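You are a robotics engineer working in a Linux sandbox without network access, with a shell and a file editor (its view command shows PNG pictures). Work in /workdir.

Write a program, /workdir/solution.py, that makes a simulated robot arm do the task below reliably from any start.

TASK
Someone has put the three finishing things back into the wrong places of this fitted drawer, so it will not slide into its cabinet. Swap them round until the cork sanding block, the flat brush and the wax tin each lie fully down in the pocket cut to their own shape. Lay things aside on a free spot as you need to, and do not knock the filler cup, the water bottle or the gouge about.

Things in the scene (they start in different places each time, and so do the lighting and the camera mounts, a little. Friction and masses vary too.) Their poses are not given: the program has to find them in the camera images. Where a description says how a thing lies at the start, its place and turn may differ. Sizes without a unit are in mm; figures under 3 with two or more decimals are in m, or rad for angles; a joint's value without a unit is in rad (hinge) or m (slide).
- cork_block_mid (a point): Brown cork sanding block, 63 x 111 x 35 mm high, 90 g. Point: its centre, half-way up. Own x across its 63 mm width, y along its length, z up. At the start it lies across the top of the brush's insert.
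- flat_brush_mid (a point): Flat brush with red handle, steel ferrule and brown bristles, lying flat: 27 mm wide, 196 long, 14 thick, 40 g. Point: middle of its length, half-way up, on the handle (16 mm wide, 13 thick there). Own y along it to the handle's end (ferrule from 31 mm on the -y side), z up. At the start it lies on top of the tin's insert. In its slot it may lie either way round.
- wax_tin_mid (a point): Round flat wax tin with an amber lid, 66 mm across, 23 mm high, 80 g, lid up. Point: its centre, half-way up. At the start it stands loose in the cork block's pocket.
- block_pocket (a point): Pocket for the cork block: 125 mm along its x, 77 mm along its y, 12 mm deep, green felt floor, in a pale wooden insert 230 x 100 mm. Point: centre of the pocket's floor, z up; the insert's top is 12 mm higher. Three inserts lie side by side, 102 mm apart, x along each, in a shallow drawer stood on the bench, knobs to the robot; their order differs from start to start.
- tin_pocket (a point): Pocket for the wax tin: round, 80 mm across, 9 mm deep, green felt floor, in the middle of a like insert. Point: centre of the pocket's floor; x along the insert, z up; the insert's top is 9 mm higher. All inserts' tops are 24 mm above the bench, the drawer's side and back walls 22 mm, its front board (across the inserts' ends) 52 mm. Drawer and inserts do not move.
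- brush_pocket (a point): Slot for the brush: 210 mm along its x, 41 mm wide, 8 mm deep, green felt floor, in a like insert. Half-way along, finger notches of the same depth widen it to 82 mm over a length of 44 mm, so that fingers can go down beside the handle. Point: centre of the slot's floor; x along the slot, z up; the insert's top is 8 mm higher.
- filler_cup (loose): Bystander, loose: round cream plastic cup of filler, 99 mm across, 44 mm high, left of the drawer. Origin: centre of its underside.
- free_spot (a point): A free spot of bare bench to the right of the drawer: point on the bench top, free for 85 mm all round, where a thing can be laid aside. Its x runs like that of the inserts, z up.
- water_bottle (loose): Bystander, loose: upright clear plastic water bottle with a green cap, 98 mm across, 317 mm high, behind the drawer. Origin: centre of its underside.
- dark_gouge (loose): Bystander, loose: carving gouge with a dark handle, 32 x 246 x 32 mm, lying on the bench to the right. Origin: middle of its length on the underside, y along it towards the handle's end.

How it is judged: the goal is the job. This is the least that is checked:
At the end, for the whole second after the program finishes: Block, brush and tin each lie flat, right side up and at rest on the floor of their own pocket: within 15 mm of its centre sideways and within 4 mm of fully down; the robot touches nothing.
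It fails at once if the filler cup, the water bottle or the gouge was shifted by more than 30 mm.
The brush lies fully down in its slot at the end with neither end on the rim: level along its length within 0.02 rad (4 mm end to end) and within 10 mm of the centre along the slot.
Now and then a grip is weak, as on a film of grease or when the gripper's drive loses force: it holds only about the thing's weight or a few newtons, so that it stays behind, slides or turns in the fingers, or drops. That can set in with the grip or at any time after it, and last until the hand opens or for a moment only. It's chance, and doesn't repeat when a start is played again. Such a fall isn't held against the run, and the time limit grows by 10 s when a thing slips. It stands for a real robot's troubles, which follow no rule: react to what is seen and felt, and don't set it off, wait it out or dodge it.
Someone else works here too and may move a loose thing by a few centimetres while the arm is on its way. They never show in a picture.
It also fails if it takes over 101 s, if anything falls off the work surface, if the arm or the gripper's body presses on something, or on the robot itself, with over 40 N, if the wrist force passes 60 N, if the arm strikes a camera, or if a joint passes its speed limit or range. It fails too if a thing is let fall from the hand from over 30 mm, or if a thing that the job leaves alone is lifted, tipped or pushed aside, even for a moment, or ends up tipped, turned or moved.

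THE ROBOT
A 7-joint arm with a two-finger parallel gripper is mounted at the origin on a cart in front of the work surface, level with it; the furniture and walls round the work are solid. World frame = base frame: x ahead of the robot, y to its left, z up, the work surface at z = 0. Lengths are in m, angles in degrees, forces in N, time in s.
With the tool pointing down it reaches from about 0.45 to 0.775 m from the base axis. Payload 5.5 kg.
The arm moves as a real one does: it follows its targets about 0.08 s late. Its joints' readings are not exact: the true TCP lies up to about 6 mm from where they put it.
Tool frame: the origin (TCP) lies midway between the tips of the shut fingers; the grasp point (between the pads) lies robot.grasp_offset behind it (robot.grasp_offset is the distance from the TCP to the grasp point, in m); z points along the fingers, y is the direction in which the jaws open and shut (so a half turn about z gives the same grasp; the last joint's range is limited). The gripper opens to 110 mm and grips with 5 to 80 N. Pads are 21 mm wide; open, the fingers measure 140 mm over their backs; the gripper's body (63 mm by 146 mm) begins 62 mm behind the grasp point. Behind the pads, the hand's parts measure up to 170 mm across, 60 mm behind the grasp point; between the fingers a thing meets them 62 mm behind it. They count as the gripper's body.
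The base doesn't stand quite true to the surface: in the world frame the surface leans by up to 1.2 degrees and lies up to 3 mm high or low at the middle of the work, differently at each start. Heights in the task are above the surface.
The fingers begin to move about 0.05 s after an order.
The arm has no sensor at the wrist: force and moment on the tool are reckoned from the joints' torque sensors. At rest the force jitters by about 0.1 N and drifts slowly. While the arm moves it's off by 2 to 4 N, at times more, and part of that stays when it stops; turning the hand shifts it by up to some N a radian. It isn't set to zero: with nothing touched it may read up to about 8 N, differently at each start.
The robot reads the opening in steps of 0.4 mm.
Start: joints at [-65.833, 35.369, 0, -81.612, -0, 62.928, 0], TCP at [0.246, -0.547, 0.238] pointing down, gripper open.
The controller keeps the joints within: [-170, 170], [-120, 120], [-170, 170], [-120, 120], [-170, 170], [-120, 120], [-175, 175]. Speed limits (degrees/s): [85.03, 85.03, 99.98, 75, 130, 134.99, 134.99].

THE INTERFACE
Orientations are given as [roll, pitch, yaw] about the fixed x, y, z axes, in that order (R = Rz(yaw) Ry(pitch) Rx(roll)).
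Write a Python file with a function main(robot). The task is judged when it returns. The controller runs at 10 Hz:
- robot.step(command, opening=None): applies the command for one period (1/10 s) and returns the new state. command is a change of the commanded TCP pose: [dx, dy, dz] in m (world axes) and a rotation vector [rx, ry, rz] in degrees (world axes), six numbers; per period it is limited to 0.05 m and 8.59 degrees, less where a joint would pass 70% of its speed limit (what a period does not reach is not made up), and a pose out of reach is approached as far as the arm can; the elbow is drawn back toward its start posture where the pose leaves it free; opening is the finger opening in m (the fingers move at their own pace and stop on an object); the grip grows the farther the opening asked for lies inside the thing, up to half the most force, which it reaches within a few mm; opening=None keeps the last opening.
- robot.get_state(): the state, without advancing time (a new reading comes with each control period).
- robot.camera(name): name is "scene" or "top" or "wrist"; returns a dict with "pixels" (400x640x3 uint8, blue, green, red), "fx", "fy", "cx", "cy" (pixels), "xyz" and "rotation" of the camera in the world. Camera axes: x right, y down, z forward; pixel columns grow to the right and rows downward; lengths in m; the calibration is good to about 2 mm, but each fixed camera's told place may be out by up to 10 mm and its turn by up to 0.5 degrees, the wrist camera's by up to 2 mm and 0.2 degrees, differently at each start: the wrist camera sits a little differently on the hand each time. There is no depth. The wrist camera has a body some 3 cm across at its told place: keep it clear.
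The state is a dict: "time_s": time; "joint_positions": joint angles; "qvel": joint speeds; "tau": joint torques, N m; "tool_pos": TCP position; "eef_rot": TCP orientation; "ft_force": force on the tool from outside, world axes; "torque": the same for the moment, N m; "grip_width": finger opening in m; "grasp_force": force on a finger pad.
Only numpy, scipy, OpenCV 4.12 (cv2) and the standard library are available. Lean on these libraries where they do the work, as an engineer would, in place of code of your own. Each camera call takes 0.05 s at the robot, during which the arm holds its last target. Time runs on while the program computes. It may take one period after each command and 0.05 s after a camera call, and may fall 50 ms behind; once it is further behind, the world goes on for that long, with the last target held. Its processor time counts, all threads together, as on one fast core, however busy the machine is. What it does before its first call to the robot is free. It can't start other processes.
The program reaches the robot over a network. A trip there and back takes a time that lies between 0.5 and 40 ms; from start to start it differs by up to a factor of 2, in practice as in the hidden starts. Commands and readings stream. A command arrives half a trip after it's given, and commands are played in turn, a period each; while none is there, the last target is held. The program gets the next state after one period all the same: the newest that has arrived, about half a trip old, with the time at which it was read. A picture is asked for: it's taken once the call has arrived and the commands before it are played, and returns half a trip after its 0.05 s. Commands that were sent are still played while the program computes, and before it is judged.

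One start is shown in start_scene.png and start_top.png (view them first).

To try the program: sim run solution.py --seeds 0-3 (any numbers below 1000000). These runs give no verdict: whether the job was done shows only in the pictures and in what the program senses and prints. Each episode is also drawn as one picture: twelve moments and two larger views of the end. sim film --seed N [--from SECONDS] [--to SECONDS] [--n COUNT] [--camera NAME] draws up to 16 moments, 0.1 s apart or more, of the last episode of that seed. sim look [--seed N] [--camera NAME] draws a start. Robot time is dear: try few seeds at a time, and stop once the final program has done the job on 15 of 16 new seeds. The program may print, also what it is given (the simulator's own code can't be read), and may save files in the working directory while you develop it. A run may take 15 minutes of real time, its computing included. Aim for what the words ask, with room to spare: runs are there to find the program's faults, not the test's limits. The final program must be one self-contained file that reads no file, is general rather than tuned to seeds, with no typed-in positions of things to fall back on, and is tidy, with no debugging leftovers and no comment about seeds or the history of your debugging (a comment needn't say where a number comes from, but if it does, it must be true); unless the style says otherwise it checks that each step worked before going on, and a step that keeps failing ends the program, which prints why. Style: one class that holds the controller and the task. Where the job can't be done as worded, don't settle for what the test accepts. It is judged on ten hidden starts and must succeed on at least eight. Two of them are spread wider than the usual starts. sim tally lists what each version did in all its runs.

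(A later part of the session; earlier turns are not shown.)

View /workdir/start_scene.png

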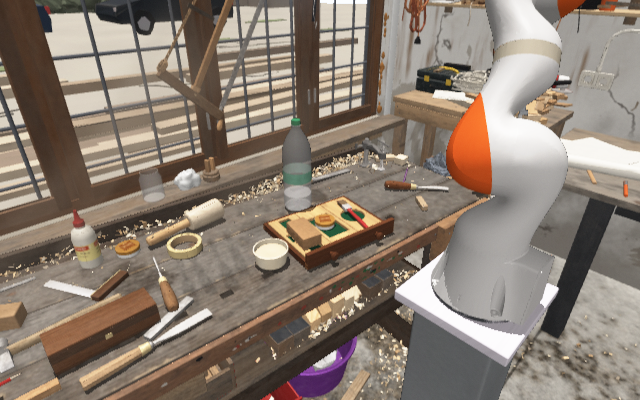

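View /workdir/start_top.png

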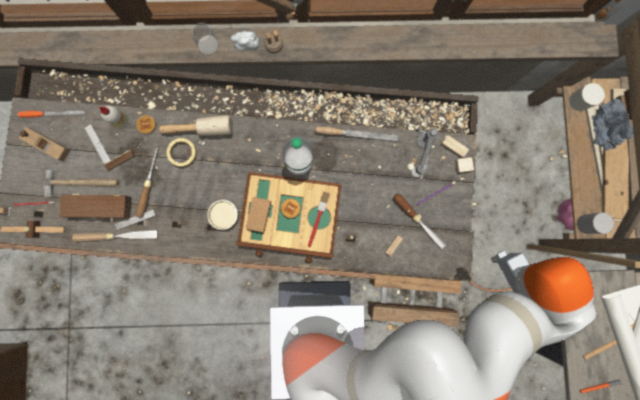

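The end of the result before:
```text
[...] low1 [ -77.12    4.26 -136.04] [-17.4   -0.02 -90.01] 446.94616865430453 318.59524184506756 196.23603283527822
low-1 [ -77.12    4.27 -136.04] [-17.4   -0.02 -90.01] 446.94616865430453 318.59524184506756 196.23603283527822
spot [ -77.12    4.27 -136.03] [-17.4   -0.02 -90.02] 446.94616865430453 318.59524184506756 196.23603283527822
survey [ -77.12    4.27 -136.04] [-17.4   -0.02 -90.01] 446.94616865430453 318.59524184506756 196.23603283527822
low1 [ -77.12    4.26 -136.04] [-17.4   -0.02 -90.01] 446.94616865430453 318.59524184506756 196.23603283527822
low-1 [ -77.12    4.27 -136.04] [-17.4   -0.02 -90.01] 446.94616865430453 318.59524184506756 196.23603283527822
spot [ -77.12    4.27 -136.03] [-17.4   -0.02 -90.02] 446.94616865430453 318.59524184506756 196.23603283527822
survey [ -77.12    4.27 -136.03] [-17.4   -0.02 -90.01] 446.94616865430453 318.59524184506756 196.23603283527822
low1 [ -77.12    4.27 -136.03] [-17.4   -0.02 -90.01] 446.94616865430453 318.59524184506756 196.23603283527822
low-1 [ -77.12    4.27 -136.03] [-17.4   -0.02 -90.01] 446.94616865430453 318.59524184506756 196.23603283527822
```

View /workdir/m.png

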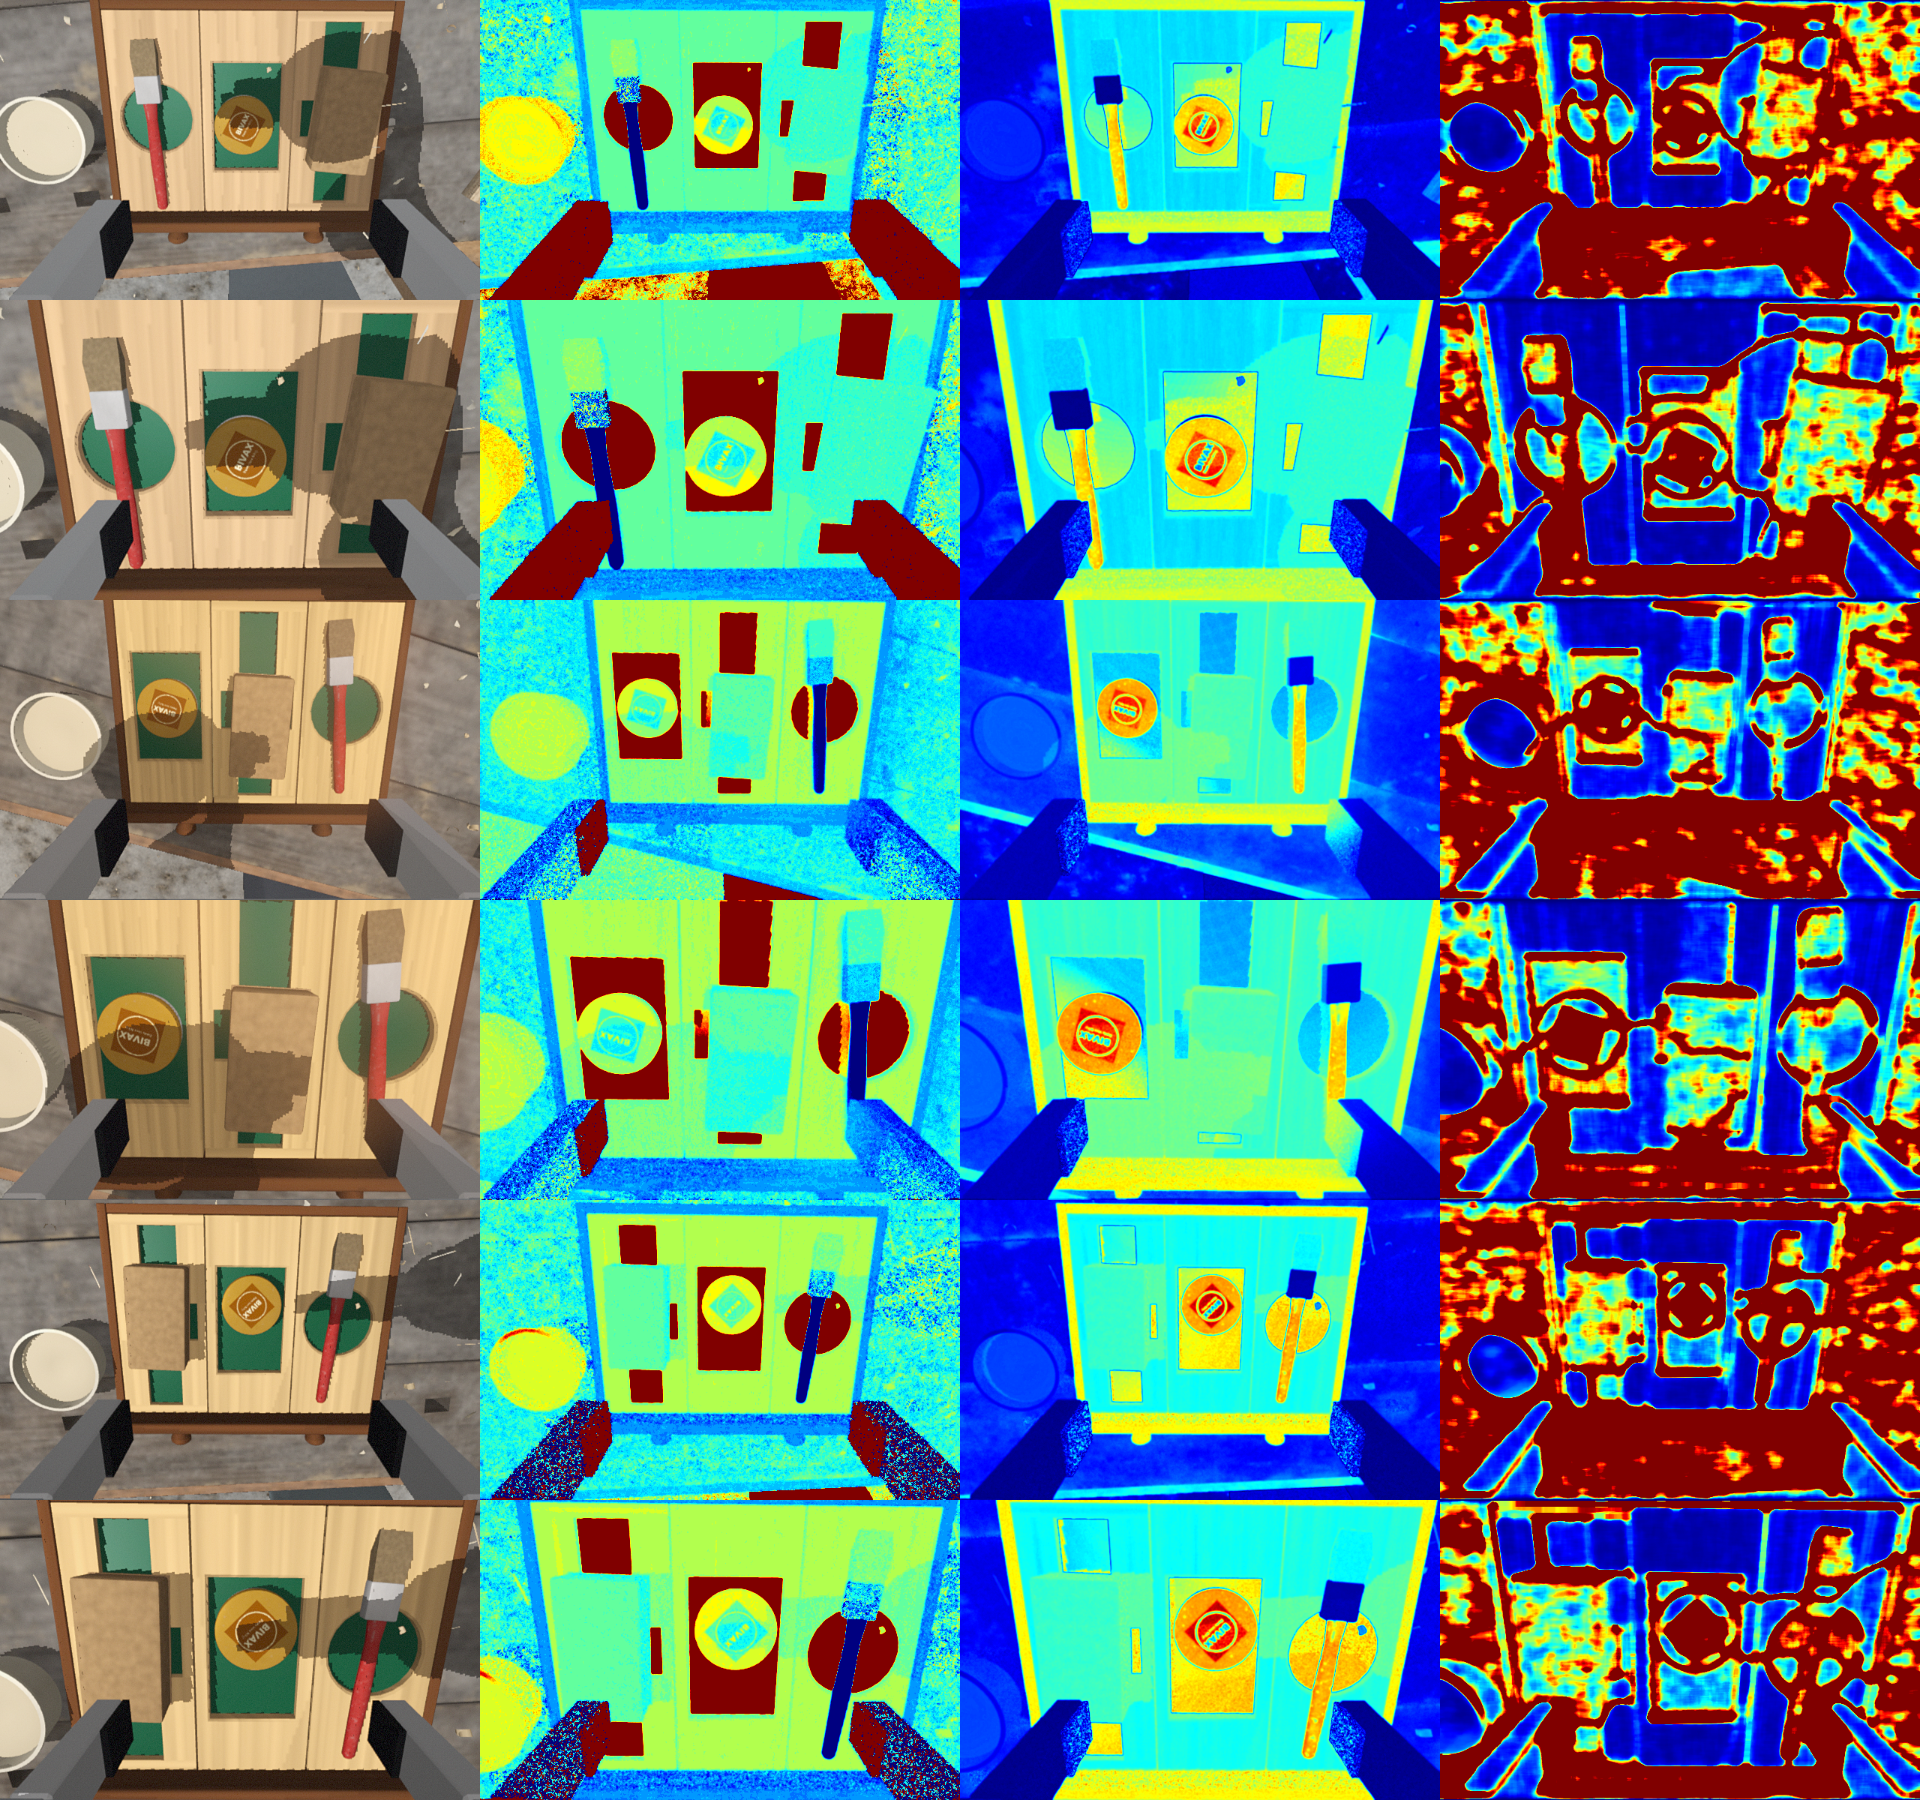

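```bash
cd /workdir; mkdir -p looks; for s in $(seq 6 35); do f=$(sim look --seed $s --camera top | awk '{print $2}'); cp $f looks/top$s.png; done; for i in 0 1 2 3 4 5; do cp pics/look_$((i+1)).png looks/top$i.png; done
python3 -c "
import cv2,numpy as np
ims=[cv2.imread(f'looks/top{i}.png')[110:310,150:510] for i in range(6,36)]
cv2.imwrite('m.png',np.vstack([np.hstack(ims[k:k+5]) for k in range(0,30,5)]))
import pickle
np.set_printoptions(precision=1,suppress=True,linewidth=200)
import glob
for f in glob.glob('d/p1*'):
  _,log=pickle.load(open(f,'rb'))
  print(np.array([s['ft_force'][2] for d,s in log[40:]]))
print([ (round(s['time_s'],2),round(s['grip_width'],4),round(s['grasp_force'],1)) for d,s in log[-12:]])
"
```

View /workdir/m.png

```text
[-2.6 -2.9 -2.3  0.5 -0.8 -1.4 -1.9 -2.1 -1.3 -3.4 -1.1 -3.4 -1.7 -2.9 -2.4 -2.  -2.  -2.2 -2.2  0.4  0.1 -1.8 -1.9 -2.7 -2.9 -1.5 -1.9 -1.7 -2.9 -4.2 -3.8 -3.6 -4.9 -3.5 -3.8 -3.2 -3.1 -1.7 -1.8
 -1.9 -2.  -1.9 -2.4  1.3 -0.5 -0.8 -1.7 -0.6 -2.3 -1.9 -2.2 -2.1 -1.3 -1.5 -5.3 -2.3 -4.1 -2.3 -3.2 -2.6 -2.4 -1.6 -2.2 -2.3 -2.7 -2.7 -1.7  0.9 -1.6 -2.9 -3.  -2.6 -3.5 -2.3 -2.6 -2.4 -2.5 -4.1
 -4.5 -3.1 -3.1 -3.2 -3.  -2.8 -2.8]
[ 0.4 -2.5  0.4 -1.1 -1.3  0.6 -1.6 -1.5 -2.   0.7 -1.  -0.1  0.4  0.3  0.4  0.7  0.5 -0.6  1.7  0.4  0.7  0.8 -0.2  0.3  1.2 -0.7  0.7 -0.1  0.3  0.4  0.5  1.7  1.3  3.6  0.9  1.1 -0.1  1.   1.5
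  1.6  1.7  0.1 -2.  -1.3 -2.2 -2.  -0.8 -1.4  0.3 -1.6  0.1 -0.  -0.1  0.1 -0.1  0.8  2.4  1.6  1.5  0.  -1.  -0.1  0.4  0.7  0.6 -1.5 -2.1 -1.1 -2.7 -1.7 -2.1 -1.2 -0.8 -1.5 -1.5 -0.5 -1.  -0.6
 -0.5  1.5  4.   0.9  0.8  0.2 -0.1  0.5  1.3  1.5  1.6 -0.9 -2.3 -1.8 -2.7 -0.4 -0.7 -1.  -0.9 -1. ]
[-2.9 -1.3 -1.6 -0.2 -0.3 -0.5 -0.4 -0.6  0.1 -0.6  0.9 -2.1 -1.2 -1.1 -1.5 -1.5 -1.8 -1.6 -1.7 -2.4 -2.1 -2.1 -2.3 -1.1  0.9  0.5 -1.6 -0.8 -2.1 -2.  -1.5 -1.5 -1.6 -3.4 -4.1 -2.9 -3.2 -3.5 -4.8
 -3.3 -3.  -1.4 -4.1 -3.4 -3.6 -3.5 -3.5 -2.3  0.6 -1.1 -0.4 -1.7 -1.8 -2.2 -2.5 -2.5 -2.7 -3.1 -3.6 -1.8 -3.8 -3.7 -4.1 -3.6 -1.9 -1.8 -1.6 -1.3 -1.7 -1.8 -1.9 -0.   1.  -0.1 -1.4 -1.7 -2.6 -0.6
 -0.3 -0.6 -0.5 -1.  -2.  -4.3 -2.6 -2.6 -2.1 -2.5 -2.2 -2.4]
[(12.47, 0.1106, 0.0), (12.57, 0.1106, 0.0), (12.67, 0.1106, 0.0), (12.82, 0.1014, 0.0), (12.92, 0.0651, 0.0), (13.02, 0.0237, 0.0), (13.12, 0.003, 0.0), (13.22, 0.0004, 0.0), (13.32, 0.0004, 0.0), (13.42, 0.0004, 0.0), (13.52, 0.0004, 0.0), (13.62, 0.0004, 0.0)]
```

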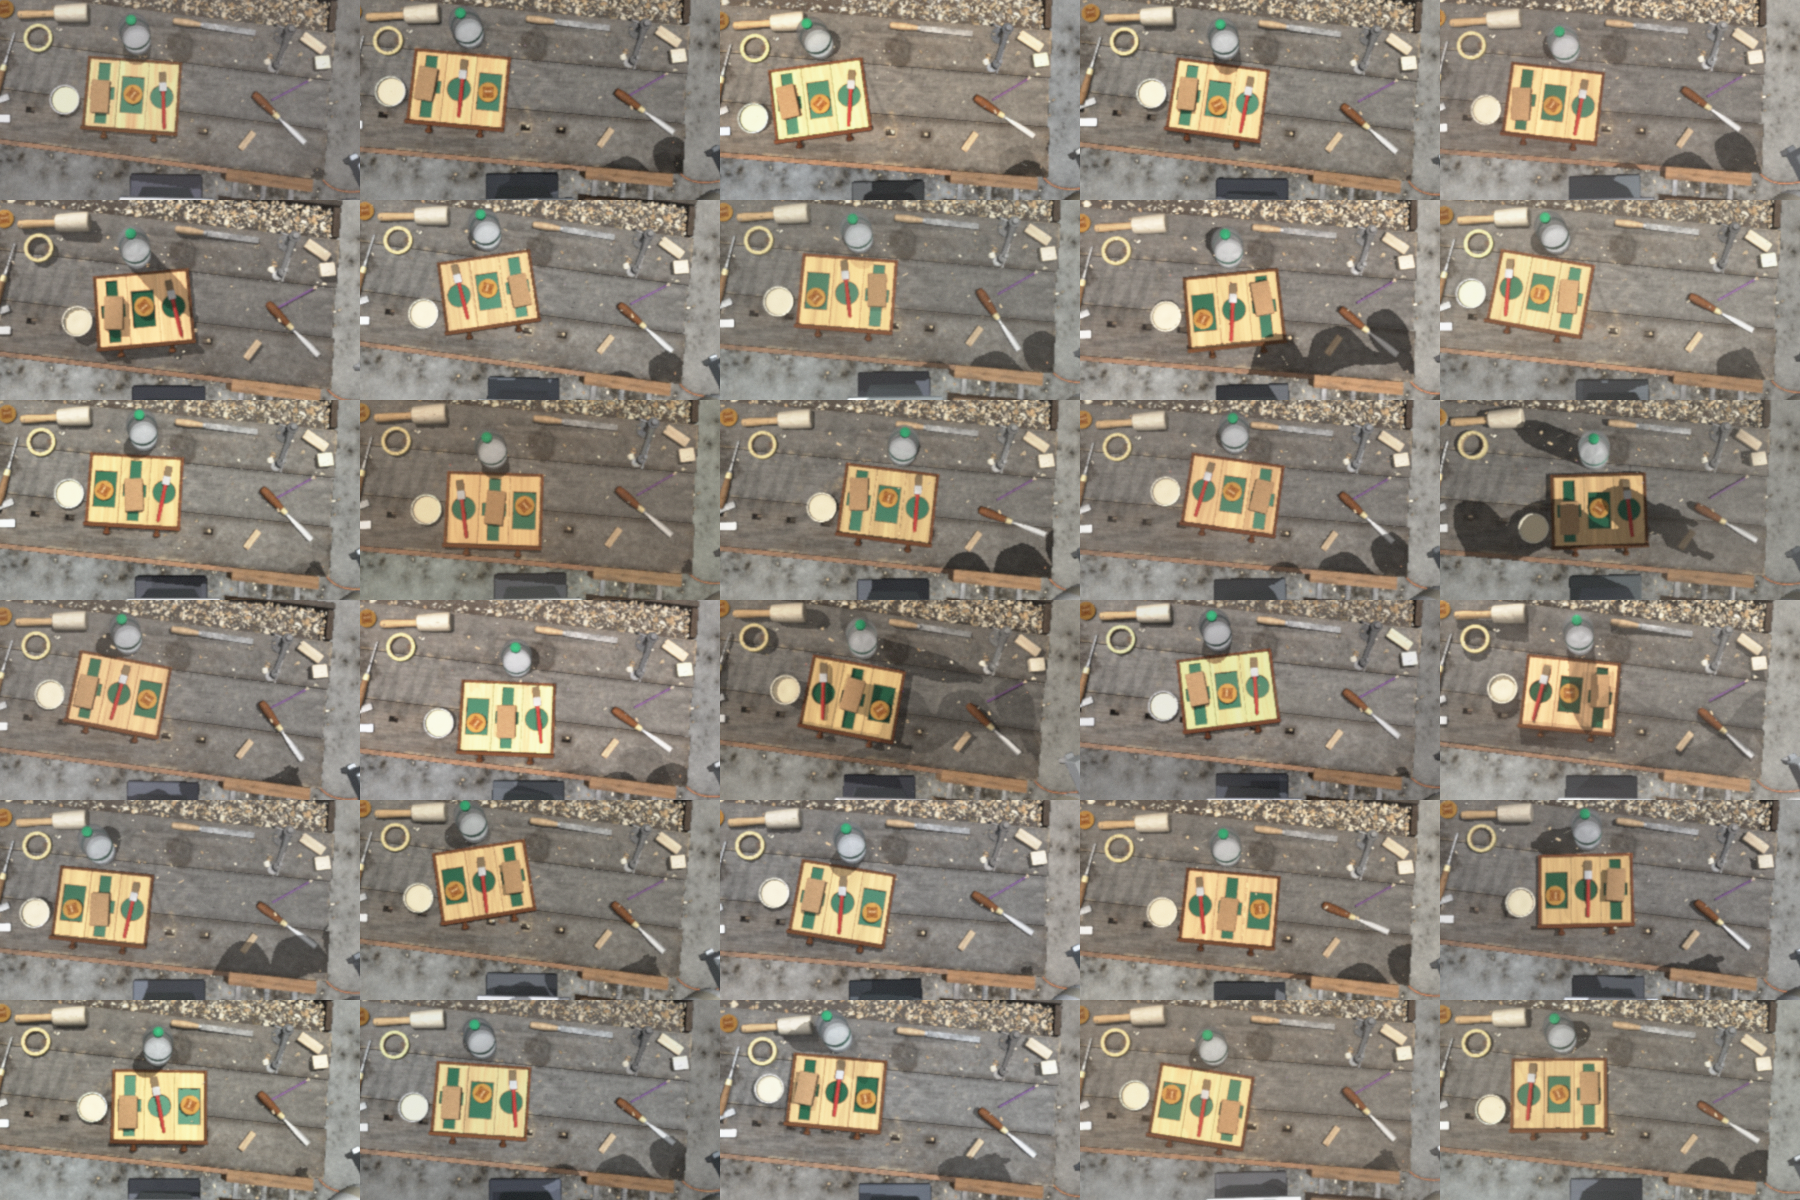

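```bash
cd /workdir; cat > vis.py <<'E'
import itertools
from types import SimpleNamespace
import cv2
import numpy as np
from scipy.optimize import least_squares
from scipy.spatial.transform import Rotation
inv=np.linalg.inv
def pose(xyz=(0, 0, 0), rpy=(0, 0, 0)):
    T = np.eye(4)
    T[:3, :3] = Rotation.from_euler("xyz", rpy, degrees=True).as_matrix()
    T[:3, 3] = xyz
    return T
def carry(T, p): return np.asarray(p) @ T[:3, :3].T + T[:3, 3]
def rect(l,w): return np.array([[1,-1],[1,1],[-1,1],[-1,-1]])*[l/2,w/2]
def disc(d,n=48):
    a=np.arange(n)*2*np.pi/n
    return d/2*np.c_[np.cos(a),np.sin(a)]
SLOT=np.array([(105,-20.5),(105,20.5),(22,20.5),(22,41),(-22,41),(-22,20.5),(-105,20.5),(-105,-20.5),(-22,-20.5),(-22,-41),(22,-41),(22,-20.5)])/1000
POCK={'block':(rect(.125,.077),.012),'tin':(disc(.08),.009),'brush':(SLOT,.008)}
def edges(poly,zf,za,step=.004):
    rows=[]
    for a,b in zip(poly,np.roll(poly,-1,0)):
        L=np.linalg.norm(b-a); t=(b-a)/L; n=max(1,int(L/step))
        rows+=[[*(a+(b-a)*(k+.5)/n),t[1],-t[0],zf,za] for k in range(n)]
    return np.array(rows)
def mkview(c):
    K=np.array([[c['fx'],0,c['cx']],[0,c['fy'],c['cy']],[0,0,1]])
    im=cv2.GaussianBlur(c['pixels'].astype(np.float32),(0,0),.7)+3
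    b,g,r=cv2.split(im)
    f=lambda m:cv2.GaussianBlur(m.astype(np.float32),(0,0),.8)
    return SimpleNamespace(K=K,T=pose(c['xyz'],c['rotation']),px=c['pixels'],felt=f((g>1.08*r)&(g>b)&(np.minimum(r,b)<.82*g)),
      warm=f((b<.75*r)),red=f((g<.5*r)&(b>.7*g)),amber=f((b<.45*g)&(g>.5*r)&(g<r)))
def project(v,T,p):
    q=carry(inv(v.T)@T,p)@v.K.T
    return q[:,:2]/q[:,2:]
def rectify(v,img,T,z,half,res):
    n=int(round(2*half/res))+1
    M=inv(v.T)@T
    H=v.K@M[:3]@np.array([[res,0,-half],[0,res,-half],[0,0,z],[0,0,1]])
    return cv2.warpPerspective(img,H,(n,n),flags=cv2.INTER_LINEAR|cv2.WARP_INVERSE_MAP)
def stencil(layers,yaw,half,res):
    n=int(half/res); t=np.zeros((2*n+1,)*2,np.float32); R=pose(rpy=(0,0,yaw))[:2,:2]
    for p,w in layers: cv2.fillPoly(t,[np.int32((p@R.T/res+n)*16)],float(w),shift=4)
    return t
def match_drawer(v,T,span,yaws,res=.004):
    half=.22
    felt,warm=(rectify(v,m,T,.02,half+span,res) for m in (v.felt,np.maximum(v.warm,v.felt)))
    best=(-1e9,)
    for yaw in yaws:
        base=cv2.matchTemplate(warm,stencil([(rect(.29,.365),-.3),(rect(.25,.325),.3)],yaw,half,res),cv2.TM_CCORR)
        for order in itertools.permutations(POCK):
            L=[(rect(.25,.325),-1)]+[(POCK[n][0]+[0,.102*(1-i)],1) for i,n in enumerate(order)]
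            _,s,_,at=cv2.minMaxLoc(base+cv2.matchTemplate(felt,stencil(L,yaw,half,res),cv2.TM_CCORR))
            if s>best[0]: best=(s,T@pose([*(np.array(at)*res-span),0],(0,0,yaw)),order)
    return best
def fit(T0,E,key,views,sig,reach=(10,5,3)):
    x=np.zeros(7); sig=np.array(sig)
    def at(x):
        D=np.eye(4);D[:3,:3]=cv2.Rodrigues(x[3:6]*np.pi/180)[0];D[:3,3]=x[:3]/1000;return T0@D
    for w in reach:
        T=at(x);obs=[];s=np.arange(-w-1,w+1.1,.5);tot=0
        for v in views:
            eye=(inv(T)@v.T)[:2,3]
            P=np.c_[E[:,:2],np.where(((eye-E[:,:2])*E[:,2:4]).sum(1)>0,E[:,4],E[:,5])]
            uv=project(v,T,P);t=project(v,T,P+1e-3*np.c_[-E[:,3],E[:,2],0*E[:,0]])-uv
            n=np.c_[-t[:,1],t[:,0]]/np.linalg.norm(t,axis=1)[:,None]
            g=(uv[:,None]+s[None,:,None]*n[:,None]).astype(np.float32)
            prof=cv2.remap(getattr(v,key),g,None,cv2.INTER_LINEAR,borderValue=np.nan)
            d=prof[:,:-2]-prof[:,2:]; ok=np.isfinite(d).all(1); d=np.nan_to_num(d);ss=s[1:-1]
            k=(d*(1-.3*abs(ss)/w)).argmax(1); ok&=d.max(1)>.2
            wt=np.clip(d,0,None)*(abs(ss-ss[k][:,None])<1.6); off=(wt*ss).sum(1)/(wt.sum(1)+1e-9)
            obs.append((v,P[ok],n[ok],(uv+off[:,None]*n)[ok]))
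        def raw(x):
            T=at(x);return np.concatenate([((project(v,T,P)-u)*n).sum(1)+x[6] for v,P,n,u in obs])
        def res(x):
            r=raw(x)/(w/4);return np.r_[np.sign(r)*np.sqrt(np.log1p(r*r)),x/sig]
        x=least_squares(res,x,method='lm',x_scale=1.,max_nfev=80,diff_step=None).x
    r=raw(x)
    return at(x),x,r
E
cat > t1.py <<'E'
from vis import *
import pickle,glob,time
np.set_printoptions(precision=2,suppress=True,linewidth=200)
rows=[]
for f in sorted(glob.glob('d/p1*')):
    sh,_=pickle.load(open(f,'rb'))
    V={(t,n):mkview(c) for t,n,c,s in sh}
    t=time.time();s,T,o=match_drawer(V['start','top'],pose((.55,.1,0)),.32,range(-28,29,4));print(s,T[:3,3]*1e3,o,time.time()-t)
    s,T,o=match_drawer(V['survey','wrist'],T,.04,range(-4,5,2));print(s,T[:3,3]*1e3,o)
    E=np.vstack([edges(POCK[n][0]+[0,.102*(1-i)],.024,.024-POCK[n][1]) for i,n in enumerate(o)])
    W=[k for k in V if k[1]=='wrist']
    for ks in [W[:2]]+[[k] for k in W]+[W]:
        t=time.time();T2,x,r=fit(T,E,'felt',[V[k] for k in ks],[20,20,10,2,2,5,1])
        print([k[0] for k in ks][:2],T2[:3,3]*1e3,Rotation.from_matrix(T2[:3,:3]).as_euler('xyz',degrees=True),x[6].round(2),len(r),np.median(abs(r)).round(2),round(time.time()-t,3))
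    ims=[]
    for n,z in (('brush',.023),('tin',.035),('block',.059)):
        i=o.index({'brush':'tin','tin':'block','block':'brush'}[n]); v=V[f'mid{1-i}','wrist']
        im=rectify(v,v.px,T2@pose((0,.102*(1-i),0)),z+(.008 if n=='brush' else 0),.12,.0002)[400-50:800+50]
        if n!='brush': im=im[:,250:950]
        ims.append(im)
    rows.append(np.hstack(ims))
cv2.imwrite('m.png',np.vstack(rows))
E
python3 t1.py
```

View /workdir/m.png

```text
2033.9078369140625 [486.  16.   0.] ('tin', 'block', 'brush') 0.11111187934875488
2129.116943359375 [481.26  12.92   0.  ] ('tin', 'block', 'brush')
['spot', 'survey'] [480.62  15.23  -0.6 ] [  0.2    0.3  -11.59] -0.25 346 0.37 0.023
['spot'] [481.19  16.67  -3.32] [  0.23   1.32 -11.35] 0.15 140 0.2 0.015
['survey'] [480.17  15.24  -0.89] [  0.85   0.66 -11.74] -0.29 207 0.21 0.01
['mid1'] [479.17  15.06  -1.8 ] [  0.05   0.13 -11.5 ] -0.05 140 0.12 0.01
['low1'] [479.14  15.03  -1.97] [  0.18   0.38 -11.48] 0.19 101 0.23 0.011
['mid0'] [479.78  15.14  -1.28] [  0.68   0.51 -11.67] -0.23 196 0.22 0.01
['low0'] [479.81  15.14  -1.37] [  0.68   0.55 -11.66] -0.08 178 0.15 0.011
['mid-1'] [480.57  15.21  -1.26] [  0.62   0.6  -11.68] -0.0 170 0.18 0.01
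['low-1'] [480.56  15.33  -0.91] [  1.14   0.61 -11.62] 0.08 122 0.16 0.01
['shut'] [480.12  15.22  -1.27] [  0.61   0.52 -11.67] -0.11 159 0.21 0.012
['spot', 'survey'] [480.04  15.23  -1.11] [  0.54   0.45 -11.59] -0.16 1407 0.35 0.051
2023.9854736328125 [506. 244.   0.] ('block', 'brush', 'tin') 0.09584426879882812
2017.1534423828125 [512.19 228.71   0.  ] ('block', 'brush', 'tin')
['spot', 'survey'] [514.37 229.37  -3.14] [0.68 1.18 9.78] -1.13 311 0.56 0.028
['spot'] [515.52 230.73  -3.82] [0.78 1.36 9.69] -0.33 112 0.19 0.009
['survey'] [513.58 229.26  -4.4 ] [0.76 1.47 9.6 ] -1.11 200 0.39 0.012
['mid1'] [512.46 229.39  -4.04] [0.56 1.39 9.41] -1.89 141 0.34 0.017
['low1'] [512.49 229.04  -3.19] [-0.53  1.29  9.53] -1.53 113 0.32 0.015
['mid0'] [513.44 229.04  -4.9 ] [0.66 1.54 9.64] -0.87 184 0.46 0.014
['low0'] [513.44 228.98  -4.84] [0.46 1.49 9.64] -0.33 144 0.45 0.017
['mid-1'] [513.03 229.96  -7.09] [-0.32  1.67  9.82] 0.02 140 0.33 0.018
['low-1'] [513.05 229.72  -6.54] [0.27 0.73 9.99] -0.38 88 0.41 0.017
['shut'] [513.03 229.54  -6.44] [0.51 1.32 9.44] 0.25 159 0.47 0.019
['spot', 'survey'] [513.69 229.28  -4.2 ] [0.44 1.26 9.72] -1.13 1268 0.7 0.068
2010.60595703125 [538. 112.   0.] ('brush', 'block', 'tin') 0.09636878967285156
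2148.35107421875 [528.96 105.19   0.  ] ('brush', 'block', 'tin')
['spot', 'survey'] [529.78 104.52  -3.7 ] [ 0.95  0.62 -9.97] -0.3 327 0.37 0.023
['spot'] [531.33 106.28  -6.43] [  1.53   0.25 -10.11] 0.08 115 0.18 0.009
['survey'] [529.49 104.54  -3.6 ] [  0.74   0.44 -10.05] -0.33 213 0.22 0.009
['mid1'] [528.   104.62  -5.51] [  0.59   0.51 -10.08] 0.15 165 0.34 0.011
['low1'] [527.94 104.93  -5.04] [  0.24   0.48 -10.18] 0.31 114 0.21 0.012
['mid0'] [529.27 104.92  -4.37] [  0.59   0.36 -10.05] -0.17 198 0.23 0.009
['low0'] [529.24 105.21  -4.43] [  0.68   0.44 -10.02] -0.08 180 0.24 0.011
['mid-1'] [530.13 104.98  -4.56] [  0.81   0.21 -10.11] -0.23 169 0.21 0.009
['low-1'] [530.12 105.3   -4.65] [  0.96   0.22 -10.16] 0.01 117 0.13 0.009
['shut'] [529.65 105.24  -4.54] [  0.56   0.45 -10.01] -0.22 172 0.22 0.01
['spot', 'survey'] [529.48 105.02  -4.34] [  0.74   0.35 -10.01] -0.15 1438 0.46 0.056
```

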